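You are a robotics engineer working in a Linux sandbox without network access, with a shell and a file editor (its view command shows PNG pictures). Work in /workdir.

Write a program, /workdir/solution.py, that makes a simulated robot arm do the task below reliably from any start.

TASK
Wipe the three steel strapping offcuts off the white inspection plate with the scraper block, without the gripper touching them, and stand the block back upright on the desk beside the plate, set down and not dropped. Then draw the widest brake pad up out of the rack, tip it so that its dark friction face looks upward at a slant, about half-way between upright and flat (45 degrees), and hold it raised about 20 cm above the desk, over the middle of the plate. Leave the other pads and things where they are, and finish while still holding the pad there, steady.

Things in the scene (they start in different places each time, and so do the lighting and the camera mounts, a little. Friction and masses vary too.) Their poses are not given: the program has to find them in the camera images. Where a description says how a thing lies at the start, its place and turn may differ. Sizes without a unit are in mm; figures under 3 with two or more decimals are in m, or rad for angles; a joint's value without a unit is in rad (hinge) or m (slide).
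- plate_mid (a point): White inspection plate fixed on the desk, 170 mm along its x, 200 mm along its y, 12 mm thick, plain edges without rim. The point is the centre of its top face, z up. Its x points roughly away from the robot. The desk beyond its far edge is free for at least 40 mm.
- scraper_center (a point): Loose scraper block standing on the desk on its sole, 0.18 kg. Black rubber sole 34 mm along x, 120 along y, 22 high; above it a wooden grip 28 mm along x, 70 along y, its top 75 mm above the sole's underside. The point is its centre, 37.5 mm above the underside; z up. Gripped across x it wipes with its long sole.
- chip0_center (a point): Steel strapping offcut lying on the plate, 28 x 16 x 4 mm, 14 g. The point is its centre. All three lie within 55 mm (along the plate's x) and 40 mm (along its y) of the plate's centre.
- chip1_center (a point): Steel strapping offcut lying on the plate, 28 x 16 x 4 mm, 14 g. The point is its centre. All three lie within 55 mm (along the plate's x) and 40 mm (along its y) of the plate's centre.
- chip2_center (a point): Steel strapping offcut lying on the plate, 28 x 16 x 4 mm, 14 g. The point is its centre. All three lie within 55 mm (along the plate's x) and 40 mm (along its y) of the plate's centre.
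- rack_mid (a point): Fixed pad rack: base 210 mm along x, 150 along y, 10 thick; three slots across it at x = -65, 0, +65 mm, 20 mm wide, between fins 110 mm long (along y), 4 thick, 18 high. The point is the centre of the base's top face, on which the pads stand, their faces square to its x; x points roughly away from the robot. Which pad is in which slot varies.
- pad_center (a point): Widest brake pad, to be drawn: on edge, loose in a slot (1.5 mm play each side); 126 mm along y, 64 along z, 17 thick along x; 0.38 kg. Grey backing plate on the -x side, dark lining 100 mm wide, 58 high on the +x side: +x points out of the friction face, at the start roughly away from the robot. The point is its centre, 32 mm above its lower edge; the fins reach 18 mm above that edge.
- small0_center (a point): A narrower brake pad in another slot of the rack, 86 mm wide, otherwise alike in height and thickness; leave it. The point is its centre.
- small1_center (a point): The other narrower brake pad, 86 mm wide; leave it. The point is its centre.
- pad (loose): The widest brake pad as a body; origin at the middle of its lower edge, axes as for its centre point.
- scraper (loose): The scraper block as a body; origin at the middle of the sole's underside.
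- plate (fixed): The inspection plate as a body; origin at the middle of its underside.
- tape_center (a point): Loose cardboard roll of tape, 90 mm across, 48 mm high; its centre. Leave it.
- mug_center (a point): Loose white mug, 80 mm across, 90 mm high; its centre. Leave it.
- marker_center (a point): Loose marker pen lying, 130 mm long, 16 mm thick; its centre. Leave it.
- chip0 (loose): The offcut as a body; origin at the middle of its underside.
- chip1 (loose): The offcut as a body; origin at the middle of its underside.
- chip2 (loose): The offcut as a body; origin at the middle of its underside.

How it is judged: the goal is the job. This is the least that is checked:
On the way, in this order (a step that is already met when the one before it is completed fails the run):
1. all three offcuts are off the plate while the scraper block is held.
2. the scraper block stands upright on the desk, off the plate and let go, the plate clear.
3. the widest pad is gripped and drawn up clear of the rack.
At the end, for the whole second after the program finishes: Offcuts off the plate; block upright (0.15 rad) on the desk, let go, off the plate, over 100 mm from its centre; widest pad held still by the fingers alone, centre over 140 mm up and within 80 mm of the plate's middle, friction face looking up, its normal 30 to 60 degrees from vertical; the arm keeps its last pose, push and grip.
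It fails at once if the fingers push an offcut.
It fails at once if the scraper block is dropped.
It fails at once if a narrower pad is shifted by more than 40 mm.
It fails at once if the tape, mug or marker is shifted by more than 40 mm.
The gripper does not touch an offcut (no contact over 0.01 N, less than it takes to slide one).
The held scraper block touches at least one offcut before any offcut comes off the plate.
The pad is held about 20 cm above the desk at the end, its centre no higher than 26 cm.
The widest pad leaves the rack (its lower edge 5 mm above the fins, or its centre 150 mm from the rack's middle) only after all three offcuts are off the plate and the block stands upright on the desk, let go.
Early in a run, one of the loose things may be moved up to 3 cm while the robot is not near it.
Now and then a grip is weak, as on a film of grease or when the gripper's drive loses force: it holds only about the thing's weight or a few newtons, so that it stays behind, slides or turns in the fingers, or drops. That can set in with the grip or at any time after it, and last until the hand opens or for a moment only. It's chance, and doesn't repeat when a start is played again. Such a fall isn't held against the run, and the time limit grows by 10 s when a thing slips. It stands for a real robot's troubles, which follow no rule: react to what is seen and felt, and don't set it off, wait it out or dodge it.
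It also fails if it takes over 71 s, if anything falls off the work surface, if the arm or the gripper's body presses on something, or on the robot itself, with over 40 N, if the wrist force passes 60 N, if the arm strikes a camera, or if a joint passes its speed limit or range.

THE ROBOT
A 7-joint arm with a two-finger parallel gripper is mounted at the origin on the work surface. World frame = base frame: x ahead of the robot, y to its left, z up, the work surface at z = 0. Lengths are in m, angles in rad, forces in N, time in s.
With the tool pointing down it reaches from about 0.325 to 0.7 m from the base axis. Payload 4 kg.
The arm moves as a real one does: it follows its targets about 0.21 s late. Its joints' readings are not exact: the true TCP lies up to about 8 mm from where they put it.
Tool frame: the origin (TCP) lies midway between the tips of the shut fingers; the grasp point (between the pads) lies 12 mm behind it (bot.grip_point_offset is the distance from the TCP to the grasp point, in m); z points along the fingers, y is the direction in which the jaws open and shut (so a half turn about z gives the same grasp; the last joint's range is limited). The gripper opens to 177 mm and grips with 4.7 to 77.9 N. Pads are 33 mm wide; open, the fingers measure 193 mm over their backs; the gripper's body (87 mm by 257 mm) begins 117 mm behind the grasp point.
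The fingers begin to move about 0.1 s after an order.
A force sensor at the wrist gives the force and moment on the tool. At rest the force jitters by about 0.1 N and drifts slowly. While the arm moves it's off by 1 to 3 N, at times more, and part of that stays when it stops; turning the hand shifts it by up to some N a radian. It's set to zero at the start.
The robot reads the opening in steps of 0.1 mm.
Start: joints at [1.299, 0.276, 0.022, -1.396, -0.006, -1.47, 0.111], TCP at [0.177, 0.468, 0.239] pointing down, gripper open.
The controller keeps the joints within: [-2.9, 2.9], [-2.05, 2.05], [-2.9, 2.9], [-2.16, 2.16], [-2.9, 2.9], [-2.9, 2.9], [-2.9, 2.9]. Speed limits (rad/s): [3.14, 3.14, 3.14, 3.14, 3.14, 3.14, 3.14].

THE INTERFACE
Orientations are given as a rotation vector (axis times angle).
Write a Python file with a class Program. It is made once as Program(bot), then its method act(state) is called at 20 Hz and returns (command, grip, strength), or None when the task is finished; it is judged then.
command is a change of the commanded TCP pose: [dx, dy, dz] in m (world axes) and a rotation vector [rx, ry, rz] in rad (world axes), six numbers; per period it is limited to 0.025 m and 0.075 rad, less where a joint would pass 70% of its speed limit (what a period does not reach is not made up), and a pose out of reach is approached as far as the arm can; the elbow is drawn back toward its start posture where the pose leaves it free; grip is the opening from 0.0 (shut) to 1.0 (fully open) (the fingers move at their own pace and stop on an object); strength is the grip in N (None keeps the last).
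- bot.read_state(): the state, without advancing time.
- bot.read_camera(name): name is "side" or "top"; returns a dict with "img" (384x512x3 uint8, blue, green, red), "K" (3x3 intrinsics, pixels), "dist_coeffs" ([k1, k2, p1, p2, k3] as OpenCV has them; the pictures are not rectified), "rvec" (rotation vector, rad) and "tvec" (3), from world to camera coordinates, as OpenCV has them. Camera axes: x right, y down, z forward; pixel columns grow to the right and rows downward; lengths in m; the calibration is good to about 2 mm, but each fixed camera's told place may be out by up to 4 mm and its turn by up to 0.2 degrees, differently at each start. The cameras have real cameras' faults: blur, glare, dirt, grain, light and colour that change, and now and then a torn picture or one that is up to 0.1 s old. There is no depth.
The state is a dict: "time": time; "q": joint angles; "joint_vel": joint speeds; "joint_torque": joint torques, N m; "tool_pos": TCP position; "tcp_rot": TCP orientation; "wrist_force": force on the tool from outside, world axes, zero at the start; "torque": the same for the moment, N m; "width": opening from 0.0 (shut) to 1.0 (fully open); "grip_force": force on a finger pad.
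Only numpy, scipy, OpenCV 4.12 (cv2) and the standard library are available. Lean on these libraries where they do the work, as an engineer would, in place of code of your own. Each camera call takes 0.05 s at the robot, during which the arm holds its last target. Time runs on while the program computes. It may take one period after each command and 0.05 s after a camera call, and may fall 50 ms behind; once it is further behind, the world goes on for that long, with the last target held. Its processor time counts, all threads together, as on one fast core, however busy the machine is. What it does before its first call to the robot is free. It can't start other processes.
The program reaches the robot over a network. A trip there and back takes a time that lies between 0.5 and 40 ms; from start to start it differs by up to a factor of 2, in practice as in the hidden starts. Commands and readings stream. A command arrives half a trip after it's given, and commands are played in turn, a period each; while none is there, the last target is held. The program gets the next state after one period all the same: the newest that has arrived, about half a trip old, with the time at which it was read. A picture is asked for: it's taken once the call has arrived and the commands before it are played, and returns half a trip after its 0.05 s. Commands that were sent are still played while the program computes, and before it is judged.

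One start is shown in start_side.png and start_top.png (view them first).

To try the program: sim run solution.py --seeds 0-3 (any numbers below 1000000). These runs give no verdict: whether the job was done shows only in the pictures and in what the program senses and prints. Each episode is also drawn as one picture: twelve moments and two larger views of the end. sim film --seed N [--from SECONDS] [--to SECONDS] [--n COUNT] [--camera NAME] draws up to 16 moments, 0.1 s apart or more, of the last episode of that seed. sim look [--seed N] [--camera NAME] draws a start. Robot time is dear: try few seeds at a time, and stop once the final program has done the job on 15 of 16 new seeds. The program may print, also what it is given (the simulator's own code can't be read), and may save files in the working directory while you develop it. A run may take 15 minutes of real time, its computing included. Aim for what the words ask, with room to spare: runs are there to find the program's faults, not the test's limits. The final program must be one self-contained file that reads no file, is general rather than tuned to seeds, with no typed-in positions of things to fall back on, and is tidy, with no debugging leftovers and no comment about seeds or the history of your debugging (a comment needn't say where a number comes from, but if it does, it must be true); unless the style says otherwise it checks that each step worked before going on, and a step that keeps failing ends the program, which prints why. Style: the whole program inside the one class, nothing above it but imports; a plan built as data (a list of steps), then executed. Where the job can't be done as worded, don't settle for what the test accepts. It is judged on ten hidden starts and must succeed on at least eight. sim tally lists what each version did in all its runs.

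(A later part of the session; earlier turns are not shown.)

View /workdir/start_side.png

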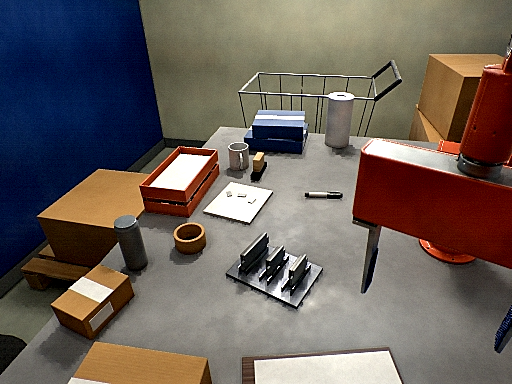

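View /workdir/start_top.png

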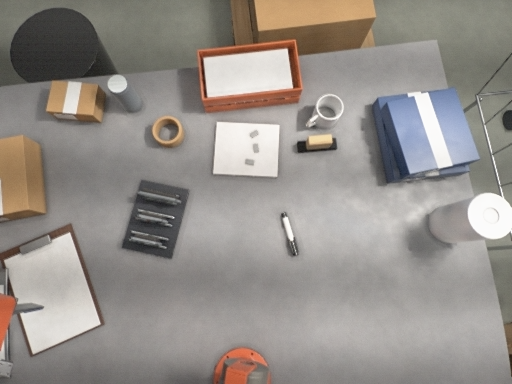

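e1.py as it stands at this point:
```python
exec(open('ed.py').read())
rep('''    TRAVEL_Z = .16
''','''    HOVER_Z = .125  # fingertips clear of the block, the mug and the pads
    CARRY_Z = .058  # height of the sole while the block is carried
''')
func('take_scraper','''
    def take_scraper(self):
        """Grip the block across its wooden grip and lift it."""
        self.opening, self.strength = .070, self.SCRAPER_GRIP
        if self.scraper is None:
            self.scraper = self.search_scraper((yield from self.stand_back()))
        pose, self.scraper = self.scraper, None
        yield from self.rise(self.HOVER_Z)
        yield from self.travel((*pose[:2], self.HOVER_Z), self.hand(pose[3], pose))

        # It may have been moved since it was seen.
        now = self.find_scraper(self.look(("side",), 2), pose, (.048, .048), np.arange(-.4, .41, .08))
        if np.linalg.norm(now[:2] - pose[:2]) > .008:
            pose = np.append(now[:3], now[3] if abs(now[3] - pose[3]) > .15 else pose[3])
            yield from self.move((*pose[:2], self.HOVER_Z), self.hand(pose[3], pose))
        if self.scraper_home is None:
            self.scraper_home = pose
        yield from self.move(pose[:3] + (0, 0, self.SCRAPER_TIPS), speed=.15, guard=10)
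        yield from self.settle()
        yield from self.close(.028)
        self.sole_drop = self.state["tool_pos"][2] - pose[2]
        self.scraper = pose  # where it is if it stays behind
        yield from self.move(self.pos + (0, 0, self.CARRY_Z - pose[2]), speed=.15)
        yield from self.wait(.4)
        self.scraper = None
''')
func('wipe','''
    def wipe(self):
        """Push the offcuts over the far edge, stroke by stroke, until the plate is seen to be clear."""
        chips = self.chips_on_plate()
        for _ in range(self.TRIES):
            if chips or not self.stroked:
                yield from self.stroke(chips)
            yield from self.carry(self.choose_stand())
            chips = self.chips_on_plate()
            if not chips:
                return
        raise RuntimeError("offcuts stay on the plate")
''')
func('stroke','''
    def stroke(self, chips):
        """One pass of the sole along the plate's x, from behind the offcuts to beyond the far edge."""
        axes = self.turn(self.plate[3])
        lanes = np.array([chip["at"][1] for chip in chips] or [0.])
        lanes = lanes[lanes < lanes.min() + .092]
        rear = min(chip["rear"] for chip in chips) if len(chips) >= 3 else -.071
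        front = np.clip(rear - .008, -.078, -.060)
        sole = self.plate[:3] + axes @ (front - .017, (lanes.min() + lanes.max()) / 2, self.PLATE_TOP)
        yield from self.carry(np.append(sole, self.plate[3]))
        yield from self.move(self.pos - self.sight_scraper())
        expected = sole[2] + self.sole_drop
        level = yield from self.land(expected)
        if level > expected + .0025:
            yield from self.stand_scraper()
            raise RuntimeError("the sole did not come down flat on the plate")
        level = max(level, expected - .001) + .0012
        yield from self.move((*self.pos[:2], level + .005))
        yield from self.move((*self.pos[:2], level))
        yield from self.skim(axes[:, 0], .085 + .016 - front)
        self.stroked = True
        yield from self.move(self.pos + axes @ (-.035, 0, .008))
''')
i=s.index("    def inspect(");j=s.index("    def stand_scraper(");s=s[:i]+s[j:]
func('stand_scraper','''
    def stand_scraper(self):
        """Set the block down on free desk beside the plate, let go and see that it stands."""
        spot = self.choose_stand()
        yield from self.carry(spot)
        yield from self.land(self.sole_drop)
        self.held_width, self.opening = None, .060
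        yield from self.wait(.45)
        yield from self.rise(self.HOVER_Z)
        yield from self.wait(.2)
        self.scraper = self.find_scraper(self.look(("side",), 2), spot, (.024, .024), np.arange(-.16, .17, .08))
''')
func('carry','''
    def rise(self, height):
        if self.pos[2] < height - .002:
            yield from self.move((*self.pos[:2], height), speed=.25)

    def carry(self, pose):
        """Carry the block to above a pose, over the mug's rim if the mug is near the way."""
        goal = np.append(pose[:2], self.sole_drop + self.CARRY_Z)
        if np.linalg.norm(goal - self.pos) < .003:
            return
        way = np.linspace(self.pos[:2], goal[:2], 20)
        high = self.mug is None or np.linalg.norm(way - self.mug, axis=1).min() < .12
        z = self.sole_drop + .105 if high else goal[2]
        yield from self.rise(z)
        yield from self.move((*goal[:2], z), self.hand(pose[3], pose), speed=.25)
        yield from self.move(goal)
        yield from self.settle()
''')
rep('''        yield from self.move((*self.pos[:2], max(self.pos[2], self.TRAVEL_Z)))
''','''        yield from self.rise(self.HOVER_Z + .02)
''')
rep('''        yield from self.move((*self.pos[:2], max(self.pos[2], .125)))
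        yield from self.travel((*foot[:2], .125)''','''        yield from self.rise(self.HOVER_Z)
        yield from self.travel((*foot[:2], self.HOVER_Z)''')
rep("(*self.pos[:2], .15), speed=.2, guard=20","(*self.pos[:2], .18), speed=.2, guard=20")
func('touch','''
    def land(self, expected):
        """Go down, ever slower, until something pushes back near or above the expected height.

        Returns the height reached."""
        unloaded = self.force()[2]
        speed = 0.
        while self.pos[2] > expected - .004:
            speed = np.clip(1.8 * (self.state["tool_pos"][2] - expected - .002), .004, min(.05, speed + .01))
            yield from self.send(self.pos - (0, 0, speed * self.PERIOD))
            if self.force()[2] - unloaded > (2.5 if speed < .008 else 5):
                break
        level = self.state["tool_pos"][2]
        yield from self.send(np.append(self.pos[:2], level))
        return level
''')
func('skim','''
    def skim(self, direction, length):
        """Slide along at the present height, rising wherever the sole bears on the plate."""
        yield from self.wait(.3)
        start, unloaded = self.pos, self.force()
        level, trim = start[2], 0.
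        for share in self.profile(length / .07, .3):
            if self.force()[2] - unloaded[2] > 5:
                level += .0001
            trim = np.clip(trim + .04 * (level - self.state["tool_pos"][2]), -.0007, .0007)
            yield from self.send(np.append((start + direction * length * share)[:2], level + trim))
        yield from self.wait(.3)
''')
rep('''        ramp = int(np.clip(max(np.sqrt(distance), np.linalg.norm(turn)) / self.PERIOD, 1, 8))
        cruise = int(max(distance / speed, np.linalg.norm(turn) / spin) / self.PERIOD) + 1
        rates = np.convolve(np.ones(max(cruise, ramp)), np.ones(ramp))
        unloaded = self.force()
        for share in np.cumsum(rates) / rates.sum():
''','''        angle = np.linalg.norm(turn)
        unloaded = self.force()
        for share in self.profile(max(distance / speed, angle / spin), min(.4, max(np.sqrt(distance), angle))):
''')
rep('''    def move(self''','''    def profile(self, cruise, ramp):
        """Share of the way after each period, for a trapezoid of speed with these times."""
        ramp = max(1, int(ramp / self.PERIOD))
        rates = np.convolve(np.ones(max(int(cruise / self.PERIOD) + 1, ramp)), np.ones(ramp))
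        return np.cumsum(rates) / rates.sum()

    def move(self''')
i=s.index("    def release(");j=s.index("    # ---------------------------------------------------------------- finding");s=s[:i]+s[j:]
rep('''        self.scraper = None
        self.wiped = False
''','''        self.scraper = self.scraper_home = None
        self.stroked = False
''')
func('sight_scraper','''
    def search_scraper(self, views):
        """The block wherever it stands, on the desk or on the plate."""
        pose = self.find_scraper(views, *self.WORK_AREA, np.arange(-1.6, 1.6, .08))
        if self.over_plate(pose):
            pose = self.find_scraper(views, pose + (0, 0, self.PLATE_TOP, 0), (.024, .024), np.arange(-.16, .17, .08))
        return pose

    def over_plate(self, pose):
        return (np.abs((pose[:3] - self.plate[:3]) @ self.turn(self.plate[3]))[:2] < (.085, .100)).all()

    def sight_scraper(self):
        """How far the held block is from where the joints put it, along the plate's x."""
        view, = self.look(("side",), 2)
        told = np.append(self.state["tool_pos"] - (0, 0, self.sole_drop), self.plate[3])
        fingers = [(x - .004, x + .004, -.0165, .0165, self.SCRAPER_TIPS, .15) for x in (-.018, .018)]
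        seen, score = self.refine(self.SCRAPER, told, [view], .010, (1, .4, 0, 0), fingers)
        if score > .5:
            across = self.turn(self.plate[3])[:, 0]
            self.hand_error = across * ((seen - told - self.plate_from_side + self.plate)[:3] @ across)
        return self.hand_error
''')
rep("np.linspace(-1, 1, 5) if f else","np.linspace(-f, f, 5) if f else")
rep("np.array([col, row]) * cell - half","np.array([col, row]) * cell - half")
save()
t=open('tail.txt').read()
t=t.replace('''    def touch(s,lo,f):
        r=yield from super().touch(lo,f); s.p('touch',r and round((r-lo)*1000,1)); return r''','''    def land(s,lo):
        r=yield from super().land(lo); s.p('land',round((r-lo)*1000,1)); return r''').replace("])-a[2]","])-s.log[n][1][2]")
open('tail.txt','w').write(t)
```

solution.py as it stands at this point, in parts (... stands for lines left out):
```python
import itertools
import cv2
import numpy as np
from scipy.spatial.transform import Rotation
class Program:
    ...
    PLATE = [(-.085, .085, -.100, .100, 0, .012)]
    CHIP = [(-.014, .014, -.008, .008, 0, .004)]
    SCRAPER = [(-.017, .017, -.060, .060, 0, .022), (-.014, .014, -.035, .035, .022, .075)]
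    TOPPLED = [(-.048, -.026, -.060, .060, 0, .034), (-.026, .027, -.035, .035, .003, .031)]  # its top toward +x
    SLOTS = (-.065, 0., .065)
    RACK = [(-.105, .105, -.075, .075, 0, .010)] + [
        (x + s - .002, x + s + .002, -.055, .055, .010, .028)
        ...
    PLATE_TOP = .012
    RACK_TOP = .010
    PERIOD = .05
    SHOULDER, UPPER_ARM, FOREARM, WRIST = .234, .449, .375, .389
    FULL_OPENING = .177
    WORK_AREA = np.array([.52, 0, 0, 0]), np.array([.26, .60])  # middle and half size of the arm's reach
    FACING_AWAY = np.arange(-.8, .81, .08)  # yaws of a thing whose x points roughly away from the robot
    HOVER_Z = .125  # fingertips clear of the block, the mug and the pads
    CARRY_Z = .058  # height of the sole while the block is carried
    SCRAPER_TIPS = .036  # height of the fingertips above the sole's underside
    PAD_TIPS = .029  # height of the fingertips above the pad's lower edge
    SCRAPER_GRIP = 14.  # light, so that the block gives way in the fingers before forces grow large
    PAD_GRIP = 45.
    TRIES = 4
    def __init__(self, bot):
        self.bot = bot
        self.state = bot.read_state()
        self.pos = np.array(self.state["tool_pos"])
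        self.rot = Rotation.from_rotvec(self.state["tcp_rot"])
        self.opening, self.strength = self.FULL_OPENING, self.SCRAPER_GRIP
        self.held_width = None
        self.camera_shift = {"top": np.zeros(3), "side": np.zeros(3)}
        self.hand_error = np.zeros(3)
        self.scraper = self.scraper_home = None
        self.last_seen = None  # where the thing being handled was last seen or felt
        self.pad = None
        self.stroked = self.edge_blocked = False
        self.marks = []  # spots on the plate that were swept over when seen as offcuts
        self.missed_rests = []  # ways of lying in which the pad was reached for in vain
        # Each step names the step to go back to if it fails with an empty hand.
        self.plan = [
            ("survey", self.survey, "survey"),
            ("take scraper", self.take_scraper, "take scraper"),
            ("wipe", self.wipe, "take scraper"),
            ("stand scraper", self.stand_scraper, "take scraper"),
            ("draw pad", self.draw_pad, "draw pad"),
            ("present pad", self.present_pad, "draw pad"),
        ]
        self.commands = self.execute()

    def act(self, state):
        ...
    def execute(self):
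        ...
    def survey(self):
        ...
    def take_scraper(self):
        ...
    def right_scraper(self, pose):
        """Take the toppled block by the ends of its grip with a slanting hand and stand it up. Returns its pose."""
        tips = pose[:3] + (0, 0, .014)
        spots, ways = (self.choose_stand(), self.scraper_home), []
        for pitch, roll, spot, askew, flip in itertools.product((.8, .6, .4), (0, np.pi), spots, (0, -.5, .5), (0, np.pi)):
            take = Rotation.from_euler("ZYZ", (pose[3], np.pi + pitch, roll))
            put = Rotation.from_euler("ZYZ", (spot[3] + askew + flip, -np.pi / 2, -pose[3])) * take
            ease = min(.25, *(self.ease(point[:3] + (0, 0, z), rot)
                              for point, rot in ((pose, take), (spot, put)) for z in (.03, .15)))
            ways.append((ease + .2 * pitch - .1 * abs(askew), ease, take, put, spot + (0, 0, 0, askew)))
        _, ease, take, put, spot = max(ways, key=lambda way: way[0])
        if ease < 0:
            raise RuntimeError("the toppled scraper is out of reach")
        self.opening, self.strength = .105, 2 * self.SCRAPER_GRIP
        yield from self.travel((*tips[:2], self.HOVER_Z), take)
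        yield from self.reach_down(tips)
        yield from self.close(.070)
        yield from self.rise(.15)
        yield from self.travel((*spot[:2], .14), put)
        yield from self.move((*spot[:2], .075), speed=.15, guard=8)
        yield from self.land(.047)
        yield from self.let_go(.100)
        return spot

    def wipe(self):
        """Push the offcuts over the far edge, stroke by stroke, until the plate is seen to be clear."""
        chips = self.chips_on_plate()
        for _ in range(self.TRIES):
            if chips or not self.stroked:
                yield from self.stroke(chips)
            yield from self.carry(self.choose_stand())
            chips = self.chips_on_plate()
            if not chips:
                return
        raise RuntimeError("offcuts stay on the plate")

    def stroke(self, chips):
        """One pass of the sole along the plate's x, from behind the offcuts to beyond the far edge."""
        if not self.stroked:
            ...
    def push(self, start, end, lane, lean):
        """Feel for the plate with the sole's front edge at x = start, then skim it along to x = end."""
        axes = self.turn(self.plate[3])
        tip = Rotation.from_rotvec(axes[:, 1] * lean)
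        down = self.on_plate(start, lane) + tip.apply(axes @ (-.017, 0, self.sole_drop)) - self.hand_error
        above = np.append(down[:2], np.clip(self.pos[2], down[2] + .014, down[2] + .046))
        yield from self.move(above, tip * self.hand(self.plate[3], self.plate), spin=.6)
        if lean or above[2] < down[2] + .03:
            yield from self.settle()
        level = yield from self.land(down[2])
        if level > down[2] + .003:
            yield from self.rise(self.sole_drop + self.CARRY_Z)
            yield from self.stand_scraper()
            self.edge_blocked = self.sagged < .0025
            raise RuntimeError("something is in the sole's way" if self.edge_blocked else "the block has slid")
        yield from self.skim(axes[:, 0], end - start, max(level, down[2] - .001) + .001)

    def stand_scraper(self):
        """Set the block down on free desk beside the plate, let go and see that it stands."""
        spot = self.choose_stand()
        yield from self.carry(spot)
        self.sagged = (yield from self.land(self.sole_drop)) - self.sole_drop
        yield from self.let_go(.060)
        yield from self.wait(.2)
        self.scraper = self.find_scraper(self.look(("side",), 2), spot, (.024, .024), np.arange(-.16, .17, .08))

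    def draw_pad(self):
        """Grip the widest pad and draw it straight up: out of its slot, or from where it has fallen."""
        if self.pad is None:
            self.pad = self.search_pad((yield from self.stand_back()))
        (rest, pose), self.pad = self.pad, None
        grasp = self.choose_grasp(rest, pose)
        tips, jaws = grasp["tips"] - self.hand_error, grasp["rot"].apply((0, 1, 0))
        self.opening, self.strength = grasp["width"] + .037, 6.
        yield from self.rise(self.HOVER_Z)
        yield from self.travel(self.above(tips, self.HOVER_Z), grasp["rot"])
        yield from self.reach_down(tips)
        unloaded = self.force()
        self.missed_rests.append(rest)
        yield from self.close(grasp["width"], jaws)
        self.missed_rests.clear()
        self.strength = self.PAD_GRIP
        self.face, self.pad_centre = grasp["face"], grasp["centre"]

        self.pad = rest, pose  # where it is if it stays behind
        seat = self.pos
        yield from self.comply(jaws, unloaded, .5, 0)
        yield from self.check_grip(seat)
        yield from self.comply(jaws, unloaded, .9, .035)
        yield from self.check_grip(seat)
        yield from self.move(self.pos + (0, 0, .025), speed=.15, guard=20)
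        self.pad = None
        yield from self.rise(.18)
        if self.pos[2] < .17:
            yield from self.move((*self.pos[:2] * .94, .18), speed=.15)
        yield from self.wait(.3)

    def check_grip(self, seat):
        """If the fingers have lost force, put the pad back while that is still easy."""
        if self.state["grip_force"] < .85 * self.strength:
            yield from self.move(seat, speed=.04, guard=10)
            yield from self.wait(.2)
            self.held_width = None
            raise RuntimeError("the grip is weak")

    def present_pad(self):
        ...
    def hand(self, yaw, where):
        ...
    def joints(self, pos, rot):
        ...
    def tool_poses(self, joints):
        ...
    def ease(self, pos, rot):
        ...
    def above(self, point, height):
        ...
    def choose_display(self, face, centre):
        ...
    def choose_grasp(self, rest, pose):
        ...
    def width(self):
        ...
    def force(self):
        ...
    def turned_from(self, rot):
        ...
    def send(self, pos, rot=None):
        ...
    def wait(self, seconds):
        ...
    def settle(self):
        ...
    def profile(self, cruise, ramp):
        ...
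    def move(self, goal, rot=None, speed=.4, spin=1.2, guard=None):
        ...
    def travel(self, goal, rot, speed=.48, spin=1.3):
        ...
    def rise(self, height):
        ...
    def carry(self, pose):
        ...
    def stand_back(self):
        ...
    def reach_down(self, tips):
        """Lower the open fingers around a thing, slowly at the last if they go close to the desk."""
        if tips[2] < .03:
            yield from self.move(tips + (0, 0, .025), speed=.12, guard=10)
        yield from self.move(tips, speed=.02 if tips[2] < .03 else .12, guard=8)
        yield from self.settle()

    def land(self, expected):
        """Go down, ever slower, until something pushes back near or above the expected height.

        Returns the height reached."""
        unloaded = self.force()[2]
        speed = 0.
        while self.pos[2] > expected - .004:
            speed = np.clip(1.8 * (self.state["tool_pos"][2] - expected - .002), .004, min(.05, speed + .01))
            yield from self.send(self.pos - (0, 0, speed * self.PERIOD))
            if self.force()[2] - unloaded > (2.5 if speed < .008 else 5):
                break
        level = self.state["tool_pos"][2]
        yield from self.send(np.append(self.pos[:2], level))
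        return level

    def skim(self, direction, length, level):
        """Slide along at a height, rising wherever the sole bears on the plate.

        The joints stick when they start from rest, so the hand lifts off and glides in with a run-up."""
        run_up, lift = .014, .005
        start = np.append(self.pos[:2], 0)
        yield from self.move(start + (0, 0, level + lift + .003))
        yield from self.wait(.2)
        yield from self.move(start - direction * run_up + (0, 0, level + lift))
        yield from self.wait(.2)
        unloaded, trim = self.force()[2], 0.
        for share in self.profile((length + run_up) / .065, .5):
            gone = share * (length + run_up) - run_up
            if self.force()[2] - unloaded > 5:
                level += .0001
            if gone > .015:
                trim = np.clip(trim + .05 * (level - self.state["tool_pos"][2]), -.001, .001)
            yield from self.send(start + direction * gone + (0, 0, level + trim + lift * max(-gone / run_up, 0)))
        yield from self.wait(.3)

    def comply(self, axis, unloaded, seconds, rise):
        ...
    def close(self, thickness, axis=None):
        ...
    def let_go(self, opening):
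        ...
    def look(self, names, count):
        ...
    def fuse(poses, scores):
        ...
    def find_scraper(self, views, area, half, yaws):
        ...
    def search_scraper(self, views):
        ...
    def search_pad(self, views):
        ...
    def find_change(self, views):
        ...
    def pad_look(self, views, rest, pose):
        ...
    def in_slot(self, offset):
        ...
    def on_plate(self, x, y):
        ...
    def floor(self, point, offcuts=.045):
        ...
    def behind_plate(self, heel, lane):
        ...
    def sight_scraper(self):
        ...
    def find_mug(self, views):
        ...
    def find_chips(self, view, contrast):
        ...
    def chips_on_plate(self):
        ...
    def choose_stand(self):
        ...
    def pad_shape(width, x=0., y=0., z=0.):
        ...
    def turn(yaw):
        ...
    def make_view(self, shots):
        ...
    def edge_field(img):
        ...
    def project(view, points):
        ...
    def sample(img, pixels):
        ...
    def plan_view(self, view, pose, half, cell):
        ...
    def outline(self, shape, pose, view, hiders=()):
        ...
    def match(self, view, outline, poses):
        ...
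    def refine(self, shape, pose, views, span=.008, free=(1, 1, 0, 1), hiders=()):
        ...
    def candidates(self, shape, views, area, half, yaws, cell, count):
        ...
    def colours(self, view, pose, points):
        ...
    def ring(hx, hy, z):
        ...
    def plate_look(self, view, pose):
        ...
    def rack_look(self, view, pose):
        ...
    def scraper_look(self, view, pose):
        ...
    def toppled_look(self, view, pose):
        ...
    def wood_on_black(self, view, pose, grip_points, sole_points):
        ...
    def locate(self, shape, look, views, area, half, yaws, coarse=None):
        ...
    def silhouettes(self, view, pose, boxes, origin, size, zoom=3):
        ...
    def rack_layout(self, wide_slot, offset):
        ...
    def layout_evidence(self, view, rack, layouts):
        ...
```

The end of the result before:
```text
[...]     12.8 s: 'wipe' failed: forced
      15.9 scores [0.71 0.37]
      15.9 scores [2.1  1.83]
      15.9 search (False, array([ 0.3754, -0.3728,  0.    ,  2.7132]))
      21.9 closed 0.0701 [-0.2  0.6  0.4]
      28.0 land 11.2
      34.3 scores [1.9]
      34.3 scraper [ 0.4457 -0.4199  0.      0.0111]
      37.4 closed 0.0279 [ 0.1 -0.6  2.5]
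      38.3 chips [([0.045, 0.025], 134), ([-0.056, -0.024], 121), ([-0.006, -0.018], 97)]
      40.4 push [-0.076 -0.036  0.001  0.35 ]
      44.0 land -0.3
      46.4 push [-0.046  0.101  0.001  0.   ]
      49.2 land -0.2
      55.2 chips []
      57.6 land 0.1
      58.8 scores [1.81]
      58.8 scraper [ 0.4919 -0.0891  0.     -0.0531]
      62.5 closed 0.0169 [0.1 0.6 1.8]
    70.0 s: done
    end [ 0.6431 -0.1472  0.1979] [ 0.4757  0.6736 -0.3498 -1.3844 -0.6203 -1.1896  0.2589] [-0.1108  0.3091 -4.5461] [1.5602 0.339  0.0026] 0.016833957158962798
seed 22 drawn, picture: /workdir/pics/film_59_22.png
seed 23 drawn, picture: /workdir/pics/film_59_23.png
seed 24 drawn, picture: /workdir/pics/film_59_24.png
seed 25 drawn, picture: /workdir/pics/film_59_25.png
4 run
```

```bash
cd /workdir; cat > e7.py <<'E'
exec(open('ed.py').read())
rep("TRIES = 4","TRIES = 5")
func('wipe','''
    def wipe(self):
        """Push the offcuts over the far edge, then take the block aside and see that the plate is clear."""
        chips = self.chips_on_plate()
        if chips or not self.stroked:
            yield from self.stroke(chips)
        yield from self.carry(self.choose_stand())
        if self.chips_on_plate():
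            raise RuntimeError("something is still on the plate")
''')
rep('''        self.scraper = self.find_scraper(self.look(("side",), 2), spot, (.024, .024), np.arange(-.16, .17, .08))
''','''        try:
            pose = self.find_scraper(self.look(("side",), 2), spot, (.024, .024), np.arange(-.16, .17, .08))
        except RuntimeError:
            upright, pose = self.search_scraper((yield from self.stand_back()))
            if not upright or pose[2] > 0:
                raise
        self.scraper = pose
''')
rep("self.land(self.sole_drop))","self.land(self.sole_drop, .010))")
rep("self.land(.047)","self.land(.050, .015)")
rep("self.land(down[2])","self.land(down[2], .004)")
rep("def land(self, expected):","def land(self, expected, beyond):")
rep("> expected - .004:","> expected - beyond:")
rep('''until something pushes back near or above the expected height.

        Returns the height reached."""''','''until something pushes back or the hand is well beyond the expected height.

        Returns the height reached."""''')
rep('''        unloaded, trim = self.force()[2], 0.
''','''        unloaded, trim = self.force(), 0.
''')
rep('''            if self.force()[2] - unloaded > 5:
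                level += .0001
''','''            load = self.force() - unloaded
            if load @ direction < -15:
                yield from self.send(self.pos - direction * .02)
                yield from self.wait(.4)
                raise RuntimeError("the sole is caught")
            if load[2] > 5:
                level += .0001
''')
rep('''        if self.pad is None:
''','''        self.held_width = None
        if self.pad is None:
''')
save()
t=open('tail.txt').read().replace("def land(s,lo):","def land(s,lo,b):").replace("land(lo)","land(lo,b)")
open('tail.txt','w').write(t)
E
python3 e7.py; awk 'length>120{print FILENAME": "FNR": "length}' solution.py; wc -l solution.py; sed -n 1,520p solution.py
```

```text
solution.py: 154: 123
solution.py: 358: 121
976 solution.py
import itertools

import cv2
import numpy as np
from scipy.spatial.transform import Rotation


class Program:
    """Wipe the offcuts off the plate, stand the scraper beside it, then present the widest brake pad."""

    # A shape is a list of boxes (x0, x1, y0, y1, z0, z1) in its body's frame; a pose is (x, y, z, yaw).
    PLATE = [(-.085, .085, -.100, .100, 0, .012)]
    CHIP = [(-.014, .014, -.008, .008, 0, .004)]
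    SCRAPER = [(-.017, .017, -.060, .060, 0, .022), (-.014, .014, -.035, .035, .022, .075)]
    TOPPLED = [(-.048, -.026, -.060, .060, 0, .034), (-.026, .027, -.035, .035, .003, .031)]  # its top toward +x
    SLOTS = (-.065, 0., .065)
    RACK = [(-.105, .105, -.075, .075, 0, .010)] + [
        (x + s - .002, x + s + .002, -.055, .055, .010, .028)
        for x, s in itertools.product(SLOTS, (-.012, .012))]
    PLATE_TOP = .012
    RACK_TOP = .010

    PERIOD = .05
    SHOULDER, UPPER_ARM, FOREARM, WRIST = .234, .449, .375, .389
    FULL_OPENING = .177
    WORK_AREA = np.array([.52, 0, 0, 0]), np.array([.26, .60])  # middle and half size of the arm's reach
    FACING_AWAY = np.arange(-.8, .81, .08)  # yaws of a thing whose x points roughly away from the robot
    HOVER_Z = .125  # fingertips clear of the block, the mug and the pads
    CARRY_Z = .058  # height of the sole while the block is carried
    SCRAPER_TIPS = .036  # height of the fingertips above the sole's underside
    PAD_TIPS = .029  # height of the fingertips above the pad's lower edge
    SCRAPER_GRIP = 14.  # light, so that the block gives way in the fingers before forces grow large
    PAD_GRIP = 45.
    TRIES = 5

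    def __init__(self, bot):
        self.bot = bot
        self.state = bot.read_state()
        self.pos = np.array(self.state["tool_pos"])
        self.rot = Rotation.from_rotvec(self.state["tcp_rot"])
        self.opening, self.strength = self.FULL_OPENING, self.SCRAPER_GRIP
        self.held_width = None
        self.camera_shift = {"top": np.zeros(3), "side": np.zeros(3)}
        self.hand_error = np.zeros(3)
        self.scraper = self.scraper_home = None
        self.last_seen = None  # where the thing being handled was last seen or felt
        self.pad = None
        self.stroked = self.edge_blocked = False
        self.marks = []  # spots on the plate that were swept over when seen as offcuts
        self.missed_rests = []  # ways of lying in which the pad was reached for in vain
        # Each step names the step to go back to if it fails with an empty hand.
        self.plan = [
            ("survey", self.survey, "survey"),
            ("take scraper", self.take_scraper, "take scraper"),
            ("wipe", self.wipe, "take scraper"),
            ("stand scraper", self.stand_scraper, "take scraper"),
            ("draw pad", self.draw_pad, "draw pad"),
            ("present pad", self.present_pad, "draw pad"),
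        ]
        self.commands = self.execute()

    def act(self, state):
        self.state = state
        command = next(self.commands, None)
        if command is None:
            return None
        return command, self.opening / self.FULL_OPENING, self.strength

    def execute(self):
        """Run the plan. A step fails by raising RuntimeError."""
        names = [name for name, _, _ in self.plan]
        failures = dict.fromkeys(names, 0)
        index = 0
        while index < len(self.plan):
            name, step, back = self.plan[index]
            try:
                yield from step()
                index += 1
            except RuntimeError as why:
                failures[name] += 1
                print(f"{self.state['time']:.1f} s: '{name}' failed: {why}")
                if failures[name] >= self.TRIES:
                    print(f"giving up: '{name}' keeps failing")
                    return
                if self.held_width is None:
                    index = names.index(back)
        print(f"{self.state['time']:.1f} s: done")

    # ---------------------------------------------------------------- steps

    def survey(self):
        """Find the plate, the rack with its widest pad, and the scraper."""
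        yield from self.wait(self.PERIOD)
        views = self.look(("top", "side"), 5)
        plates, plate_scores = self.locate(self.PLATE, self.plate_look, views, *self.WORK_AREA, self.FACING_AWAY)
        racks, rack_scores = self.locate(self.RACK, self.rack_look, views, *self.WORK_AREA, self.FACING_AWAY,
                                         self.RACK[:1])
        if plate_scores.max() < 1.6 or rack_scores.max() < .9:
            raise RuntimeError("the plate or the rack is not to be seen")
        layouts = [self.rack_layout(slot, 0) for slot in self.SLOTS]
        evidence = sum(self.layout_evidence(view, rack, layouts) for view, rack in zip(views, racks))
        if np.diff(np.sort(evidence))[-1] < .15:
            raise RuntimeError("cannot tell which pad is the widest")
        self.slot = self.SLOTS[evidence.argmax()]

        # Shift the cameras so that they agree about the plate and the rack.
        gap = np.average([plates[1] - plates[0], racks[1] - racks[0]], 0,
                         [plate_scores.min() ** 2, rack_scores.min() ** 2])[:3]
        shifts = np.array([gap * (.5, .25, 0), -gap * (.5, .75, 0)])
        for view, shift in zip(views, shifts):
            self.camera_shift[view["name"]] += shift
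            view["eye"] = view["eye"] + shift
        plates[:, :3] += shifts
        racks[:, :3] += shifts
        self.plate, self.rack = self.fuse(plates, plate_scores), self.fuse(racks, rack_scores)
        self.plate_from_side = plates[1]
        self.survey_views = views
        self.pad = "edge", self.in_slot(0)
        self.chip_contrast = np.median([chip["contrast"] for chip in self.find_chips(views[1], 12)[:3]] or [30])
        self.mug = self.find_mug(views)
        self.scraper = self.scraper_seen = self.find_scraper(views, *self.WORK_AREA, self.FACING_AWAY)

    def take_scraper(self):
        """Grip the block across its wooden grip and lift it."""
        pose, self.scraper = self.scraper, None
        just_seen = pose is None
        if just_seen:
            upright, pose = self.search_scraper((yield from self.stand_back()))
            if not upright:
                pose, just_seen = (yield from self.right_scraper(pose)), False
        self.opening, self.strength = .070, self.SCRAPER_GRIP
        yield from self.rise(self.HOVER_Z)
        yield from self.travel(self.above(pose, self.HOVER_Z), self.hand(pose[3], pose))
        self.last_seen = pose
        if not just_seen:
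            now = self.find_scraper(self.look(("side",), 2), pose, (.048, .048), np.arange(-.4, .41, .08))
            if np.linalg.norm(now[:2] - pose[:2]) > .008:
                pose = np.append(now[:3], now[3] if abs(now[3] - pose[3]) > .15 else pose[3])
                yield from self.move(self.above(pose, self.HOVER_Z), self.hand(pose[3], pose))
        if self.scraper_home is None:
            self.scraper_home = pose
        yield from self.reach_down(pose[:3] + (0, 0, self.SCRAPER_TIPS))
        yield from self.close(.028)
        self.sole_drop = self.state["tool_pos"][2] - pose[2]
        self.scraper = pose  # where it is if it stays behind
        yield from self.move(self.pos + (0, 0, self.CARRY_Z - pose[2]), speed=.15)
        yield from self.wait(.4)
        self.scraper = None

    def right_scraper(self, pose):
        """Take the toppled block by the ends of its grip with a slanting hand and stand it up. Returns its pose."""
        tips = pose[:3] + (0, 0, .014)
        spots, ways = (self.choose_stand(), self.scraper_home), []
        for pitch, roll, spot, askew, flip in itertools.product((.8, .6, .4), (0, np.pi), spots, (0, -.5, .5), (0, np.pi)):
            take = Rotation.from_euler("ZYZ", (pose[3], np.pi + pitch, roll))
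            put = Rotation.from_euler("ZYZ", (spot[3] + askew + flip, -np.pi / 2, -pose[3])) * take
            ease = min(.25, *(self.ease(point[:3] + (0, 0, z), rot)
                              for point, rot in ((pose, take), (spot, put)) for z in (.03, .15)))
            ways.append((ease + .2 * pitch - .1 * abs(askew), ease, take, put, spot + (0, 0, 0, askew)))
        _, ease, take, put, spot = max(ways, key=lambda way: way[0])
        if ease < 0:
            raise RuntimeError("the toppled scraper is out of reach")
        self.opening, self.strength = .105, 2 * self.SCRAPER_GRIP
        yield from self.travel((*tips[:2], self.HOVER_Z), take)
        yield from self.reach_down(tips)
        yield from self.close(.070)
        yield from self.rise(.15)
        yield from self.travel((*spot[:2], .14), put)
        yield from self.move((*spot[:2], .075), speed=.15, guard=8)
        yield from self.land(.050, .015)
        yield from self.let_go(.100)
        return spot

    def wipe(self):
        """Push the offcuts over the far edge, then take the block aside and see that the plate is clear."""
        chips = self.chips_on_plate()
        if chips or not self.stroked:
            yield from self.stroke(chips)
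        yield from self.carry(self.choose_stand())
        if self.chips_on_plate():
            raise RuntimeError("something is still on the plate")

    def stroke(self, chips):
        """One pass of the sole along the plate's x, from behind the offcuts to beyond the far edge."""
        if not self.stroked:
            chips = [chip for chip in chips if (np.abs(chip["at"]) < (.068, .052)).all()]
        lanes = np.array([chip["at"][1] for chip in chips] or [0.])
        lanes = lanes[lanes < lanes.min() + .092]
        lane = np.clip((lanes.min() + lanes.max()) / 2, -.04, .04)
        rear = min(chip["rear"] for chip in chips) if len(chips) >= 3 or self.stroked else -.071
        front = np.clip(rear - .007, -.078, -.048)
        yield from self.carry(np.append(self.on_plate(front - .017, lane), self.plate[3]))
        self.sight_scraper()
        if front < -.049 and (self.edge_blocked or self.behind_plate(front - .034, lane)):
            # The sole's heel would come down on something: lean the block and first make room on the plate.
            yield from self.push(front, -.036, lane, .35)
            yield from self.move(self.pos + self.turn(self.plate[3]) @ (-.008, 0, .016))
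            front = -.046
        yield from self.push(front, .085 + .016, lane, 0.)
        if self.stroked:
            self.marks += [chip["at"] for chip in chips if abs(chip["at"][1] - lane) < .056]
        self.stroked = True
        yield from self.move(self.pos + self.turn(self.plate[3]) @ (-.010, 0, .010))

    def push(self, start, end, lane, lean):
        """Feel for the plate with the sole's front edge at x = start, then skim it along to x = end."""
        axes = self.turn(self.plate[3])
        tip = Rotation.from_rotvec(axes[:, 1] * lean)
        down = self.on_plate(start, lane) + tip.apply(axes @ (-.017, 0, self.sole_drop)) - self.hand_error
        above = np.append(down[:2], np.clip(self.pos[2], down[2] + .014, down[2] + .046))
        yield from self.move(above, tip * self.hand(self.plate[3], self.plate), spin=.6)
        if lean or above[2] < down[2] + .03:
            yield from self.settle()
        level = yield from self.land(down[2], .004)
        if level > down[2] + .003:
            yield from self.rise(self.sole_drop + self.CARRY_Z)
            yield from self.stand_scraper()
            self.edge_blocked = self.sagged < .0025
            raise RuntimeError("something is in the sole's way" if self.edge_blocked else "the block has slid")
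        yield from self.skim(axes[:, 0], end - start, max(level, down[2] - .001) + .001)

    def stand_scraper(self):
        """Set the block down on free desk beside the plate, let go and see that it stands."""
        spot = self.choose_stand()
        yield from self.carry(spot)
        self.sagged = (yield from self.land(self.sole_drop, .010)) - self.sole_drop
        yield from self.let_go(.060)
        yield from self.wait(.2)
        try:
            pose = self.find_scraper(self.look(("side",), 2), spot, (.024, .024), np.arange(-.16, .17, .08))
        except RuntimeError:
            upright, pose = self.search_scraper((yield from self.stand_back()))
            if not upright or pose[2] > 0:
                raise
        self.scraper = pose

    def draw_pad(self):
        """Grip the widest pad and draw it straight up: out of its slot, or from where it has fallen."""
        self.held_width = None
        if self.pad is None:
            self.pad = self.search_pad((yield from self.stand_back()))
        (rest, pose), self.pad = self.pad, None
        grasp = self.choose_grasp(rest, pose)
        tips, jaws = grasp["tips"] - self.hand_error, grasp["rot"].apply((0, 1, 0))
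        self.opening, self.strength = grasp["width"] + .037, 6.
        yield from self.rise(self.HOVER_Z)
        yield from self.travel(self.above(tips, self.HOVER_Z), grasp["rot"])
        yield from self.reach_down(tips)
        unloaded = self.force()
        self.missed_rests.append(rest)
        yield from self.close(grasp["width"], jaws)
        self.missed_rests.clear()
        self.strength = self.PAD_GRIP
        self.face, self.pad_centre = grasp["face"], grasp["centre"]

        self.pad = rest, pose  # where it is if it stays behind
        seat = self.pos
        yield from self.comply(jaws, unloaded, .5, 0)
        yield from self.check_grip(seat)
        yield from self.comply(jaws, unloaded, .9, .035)
        yield from self.check_grip(seat)
        yield from self.move(self.pos + (0, 0, .025), speed=.15, guard=20)
        self.pad = None
        yield from self.rise(.18)
        if self.pos[2] < .17:
            yield from self.move((*self.pos[:2] * .94, .18), speed=.15)
        yield from self.wait(.3)

    def check_grip(self, seat):
        """If the fingers have lost force, put the pad back while that is still easy."""
        if self.state["grip_force"] < .85 * self.strength:
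            yield from self.move(seat, speed=.04, guard=10)
            yield from self.wait(.2)
            self.held_width = None
            raise RuntimeError("the grip is weak")

    def present_pad(self):
        """Hold the pad over the plate's middle with its friction face tipped up by 45 degrees."""
        _, goal, rot = self.choose_display(self.face, self.pad_centre)
        yield from self.travel(goal, rot, speed=.25, spin=.9)
        if np.linalg.norm(self.state["tool_pos"] - goal) > .015 or self.turned_from(rot) > .08:
            raise RuntimeError("the arm has not reached the pose")
        moments = []
        for _ in range(4):
            yield from self.wait(.1)
            moments.append(np.zeros(3))
            for _ in range(4):
                yield from self.send(self.pos)
                moments[-1] += self.state["torque"] / 4
        if np.ptp(moments[1:], axis=0).max() > .04:
            raise RuntimeError("the pad is not still in the fingers")

    # ---------------------------------------------------------------- choosing hand poses

    def hand(self, yaw, where):
        """The hand pointing down with its jaws along yaw, whichever way round suits the last joint."""
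        last_joint = np.arctan2(where[1], where[0]) - yaw - np.pi / 2
        yaw += np.pi * np.round((last_joint + 1.15) / np.pi)
        return Rotation.from_matrix(self.turn(yaw) @ [[0, 1, 0], [1, 0, 0], [0, 0, -1]])

    def joints(self, pos, rot):
        """Angles of base, shoulder, elbow and wrist for a pose, roughly: with the elbow straight up."""
        wrist = pos - rot.apply((0, 0, self.WRIST)) - (0, 0, self.SHOULDER)
        upper, fore = self.UPPER_ARM, self.FOREARM
        elbow = np.arccos(np.clip((wrist @ wrist - upper ** 2 - fore ** 2) / (2 * upper * fore), -1, 1))
        shoulder = np.arctan2(np.hypot(*wrist[:2]), wrist[2]) - np.angle(upper + fore * np.exp(1j * elbow))
        base = np.arctan2(wrist[1], wrist[0])
        forearm = Rotation.from_euler("ZY", (base, shoulder + elbow))
        return np.array([base, shoulder, elbow,
                         *(forearm.inv() * rot * Rotation.from_euler("z", np.pi)).as_euler("ZYZ")])

    def tool_poses(self, joints):
        """The inverse of joints(), for rows of angles."""
        upper = Rotation.from_euler("ZY", joints[:, :2])
        forearm = upper * Rotation.from_euler("y", joints[:, 2:3])
        rots = forearm * Rotation.from_euler("ZYZ", joints[:, 3:] + (0, 0, np.pi))
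        links = upper.apply((0, 0, self.UPPER_ARM)) + forearm.apply((0, 0, self.FOREARM))
        return links + rots.apply((0, 0, self.WRIST)) + (0, 0, self.SHOULDER), rots

    def ease(self, pos, rot):
        """How far a pose keeps the joints from their limits and from stretching out, in rad."""
        _, _, elbow, roll, bend, last = self.joints(pos, rot)
        return min(2 * (2.12 - elbow), elbow - .4, 2.7 - abs(roll), bend - .3, 2.6 - abs(last))

    def above(self, point, height):
        """The place over a point at a height, or as high as the upright hand gets there with the elbow bent."""
        stretch = self.UPPER_ARM + self.FOREARM - .018
        ceiling = self.SHOULDER - self.WRIST + np.sqrt(max(stretch ** 2 - point[0] ** 2 - point[1] ** 2, 0))
        return np.array([*point[:2], min(height, max(ceiling, .10))])

    def choose_display(self, face, centre):
        """The easiest hand pose that shows the pad, given its face's normal and its centre in the hand."""
        slant = np.pi / 4
        across = np.hypot(face[0], face[1]) > .1
        pitch = min(3 * slant - np.arccos(face[2]), np.pi / 2) if across else slant
        ups = [face * (1, 1, 0)] if across else [np.array([0, 1, 0]), np.array([0, -1, 0])]
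        options = []
        for side, up in itertools.product((-1.15, -1.5, 1.15, 1.5), ups):
            heading = np.arctan2(self.plate[1], self.plate[0]) + side
            along, above = Rotation.from_euler("ZY", (heading, -pitch)).apply([(0, 0, -1), (1, 0, 0)])
            rot = Rotation.align_vectors([along, above], [(0, 0, 1), up])[0]
            goal = self.plate[:3] + (0, 0, .20) - rot.apply(centre)
            options.append((min(self.ease(goal, rot), .35) - .01 * abs(side + 1.15), goal, rot))
        return max(options, key=lambda option: option[0])

    def choose_grasp(self, rest, pose):
        """How to take the pad that stands on edge, or lies face up or face down, at a pose."""
        axes = self.turn(pose[3])
        if rest == "edge":
            face, centre = axes[:, 0], pose[:3] + (0, 0, .032)
            ways = [(self.hand(pose[3], pose), self.PAD_TIPS, .017)]
        elif rest == "face up":
            face, centre = (0, 0, 1), pose[:3] + (0, 0, .0085)
            ways = [(self.hand(pose[3] + k * np.pi / 2, pose), .0085, width) for k, width in enumerate((.058, .100))]
        else:
            # Only a slanting hand can turn the face up afterwards.
            face, centre = (0, 0, -1), pose[:3] + (0, 0, .0085)
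            ways = [(Rotation.from_euler("ZYZ", (pose[3] + k * np.pi / 2, np.pi - .7, roll)), .0135, (.126, .064)[k % 2])
                    for k in range(4) for roll in (0, np.pi)]
        grasps = []
        for rot, height, width in ways:
            tips = pose[:3] + (0, 0, height)
            grasp = {"rot": rot, "tips": tips, "width": width,
                     "face": rot.inv().apply(face), "centre": rot.inv().apply(centre - tips)}
            ease = min(self.ease(tips, rot), self.ease(tips + (0, 0, .09), rot) + .15,
                       self.choose_display(grasp["face"], grasp["centre"])[0])
            fingers = [tips + rot.apply((x, y * (width / 2 + .027), 0)) for x in (-.02, .02) for y in (-1, 1)]
            cramped = rest != "edge" and any(self.floor(point) > pose[2] for point in fingers)
            if ease > -.05 or rest == "edge":
                grasps.append((min(ease, .2) - cramped - width, grasp))
        if not grasps:
            raise RuntimeError("the fallen pad is out of reach")
        return max(grasps, key=lambda option: option[0])[1]

    # ---------------------------------------------------------------- motion

    def width(self):
        return self.state["width"] * self.FULL_OPENING

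    def force(self):
        return np.array(self.state["wrist_force"])

    def turned_from(self, rot):
        return (Rotation.from_rotvec(self.state["tcp_rot"]) * rot.inv()).magnitude()

    def send(self, pos, rot=None):
        """Command a pose for one period, and notice if the held thing has gone."""
        rot = self.rot if rot is None else rot
        command = np.concatenate([pos - self.pos, (rot * self.rot.inv()).as_rotvec()])
        self.pos, self.rot = np.array(pos, float), rot
        yield command
        if self.held_width:
            self.last_seen = np.array(self.state["tool_pos"])
        if self.held_width and self.width() < .6 * self.held_width:
            self.held_width = None
            raise RuntimeError("it slipped out of the fingers")

    def wait(self, seconds):
        for _ in range(round(seconds / self.PERIOD)):
            yield from self.send(self.pos)

    def settle(self):
        """Wait until the arm is at rest, and take up whatever it has not followed."""
        yield from self.wait(.3)
        for _ in range(20):
            if np.abs(self.state["joint_vel"]).max() < .03:
                break
            yield from self.send(self.pos)
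        pos, rot = self.pos, self.rot
        if np.linalg.norm(self.state["tool_pos"] - pos) > .002 or self.turned_from(rot) > .01:
            self.pos, self.rot = np.array(self.state["tool_pos"]), Rotation.from_rotvec(self.state["tcp_rot"])
            yield from self.move(pos, rot)
            yield from self.wait(.3)

    def profile(self, cruise, ramp):
        """Share of the way after each period, for a trapezoid of speed with these times."""
        ramp = max(1, int(ramp / self.PERIOD))
        rates = np.convolve(np.ones(max(int(cruise / self.PERIOD) + 1, ramp)), np.ones(ramp))
        return np.cumsum(rates) / rates.sum()

    def move(self, goal, rot=None, speed=.4, spin=1.2, guard=None):
        """Move on a straight line; with a guard, back off if the force changes by that much."""
        start, way, first = self.pos, goal - self.pos, self.rot
        turn = np.zeros(3) if rot is None else (rot * first.inv()).as_rotvec()
        distance, angle = np.linalg.norm(way) + 1e-9, np.linalg.norm(turn)
        unloaded = self.force()
        for share in self.profile(max(distance / speed, angle / spin), min(.4, max(np.sqrt(distance), angle))):
            yield from self.send(start + share * way, Rotation.from_rotvec(share * turn) * first)
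            if guard and np.linalg.norm(self.force() - unloaded) > guard:
                back = -way / distance
                yield from self.send(self.pos + back * min(.02, (self.state["tool_pos"] - self.pos) @ back + .002))
                raise RuntimeError("met something on the way")

    def travel(self, goal, rot, speed=.48, spin=1.3):
        """Move a long way with all joints turning evenly, so that none meets its limit in between."""
        first, last = self.joints(self.pos, self.rot), self.joints(np.array(goal), rot)
        points, rots = self.tool_poses(np.linspace(first, last, 21))
        strides = np.linalg.norm(np.diff(points, axis=0), axis=1)
        cruise = 20 * max(strides.max() / speed, (rots[1:] * rots[:-1].inv()).magnitude().max() / spin)
        shares = self.profile(cruise, min(.4, np.sqrt(cruise)))
        for pos, turned in zip(*self.tool_poses(first + shares[:, None] * (last - first))):
            yield from self.send(pos, turned)
        yield from self.settle()

    def rise(self, height):
        goal = self.above(self.pos, height)
        if self.pos[2] < goal[2] - .002:
            yield from self.move(goal, speed=.25)

    def carry(self, pose):
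        """Carry the block to above a pose, over the mug's rim if the mug is near the way."""
        goal = np.append(pose[:2], self.sole_drop + self.CARRY_Z)
        if np.linalg.norm(goal - self.pos) < .003:
            return
        way = np.linspace(self.pos[:2], goal[:2], 20)
        high = self.mug is None or np.linalg.norm(way - self.mug, axis=1).min() < .12
        z = self.sole_drop + .105 if high else goal[2]
        yield from self.rise(z)
        yield from self.move((*goal[:2], z), self.hand(pose[3], pose), speed=.25)
        yield from self.move(goal)
        yield from self.settle()

    def stand_back(self):
        """Open, swing the arm out of both cameras' way and look."""
        self.opening = max(.066, self.width() + .02)
        yield from self.wait(.3)
        yield from self.rise(self.HOVER_Z + .02)
        bearing = 1.15 if self.pos[1] > .1 else -1.15
        aside = self.turn(bearing) @ (.42, 0, .24)
        yield from self.travel(aside, self.hand(bearing, aside))
        return self.look(("top", "side"), 3)

    def reach_down(self, tips):
        """Lower the open fingers around a thing, slowly at the last if they go close to the desk."""
        if tips[2] < .03:
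            yield from self.move(tips + (0, 0, .025), speed=.12, guard=10)
        yield from self.move(tips, speed=.02 if tips[2] < .03 else .12, guard=8)
        yield from self.settle()

    def land(self, expected, beyond):
        """Go down, ever slower, until something pushes back or the hand is well beyond the expected height.

        Returns the height reached."""
        unloaded = self.force()[2]
        speed = 0.
        while self.pos[2] > expected - beyond:
            speed = np.clip(1.8 * (self.state["tool_pos"][2] - expected - .002), .004, min(.05, speed + .01))
            yield from self.send(self.pos - (0, 0, speed * self.PERIOD))
            if self.force()[2] - unloaded > (2.5 if speed < .008 else 5):
                break
        level = self.state["tool_pos"][2]
        yield from self.send(np.append(self.pos[:2], level))
        return level

    def skim(self, direction, length, level):
        """Slide along at a height, rising wherever the sole bears on the plate.

        The joints stick when they start from rest, so the hand lifts off and glides in with a run-up."""
        run_up, lift = .014, .005
        start = np.append(self.pos[:2], 0)
        yield from self.move(start + (0, 0, level + lift + .003))
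        yield from self.wait(.2)
        yield from self.move(start - direction * run_up + (0, 0, level + lift))
        yield from self.wait(.2)
        unloaded, trim = self.force(), 0.
        for share in self.profile((length + run_up) / .065, .5):
            gone = share * (length + run_up) - run_up
            load = self.force() - unloaded
            if load @ direction < -15:
                yield from self.send(self.pos - direction * .02)
                yield from self.wait(.4)
                raise RuntimeError("the sole is caught")
            if load[2] > 5:
                level += .0001
            if gone > .015:
                trim = np.clip(trim + .05 * (level - self.state["tool_pos"][2]), -.001, .001)
            yield from self.send(start + direction * gone + (0, 0, level + trim + lift * max(-gone / run_up, 0)))
        yield from self.wait(.3)

    def comply(self, axis, unloaded, seconds, rise):
```

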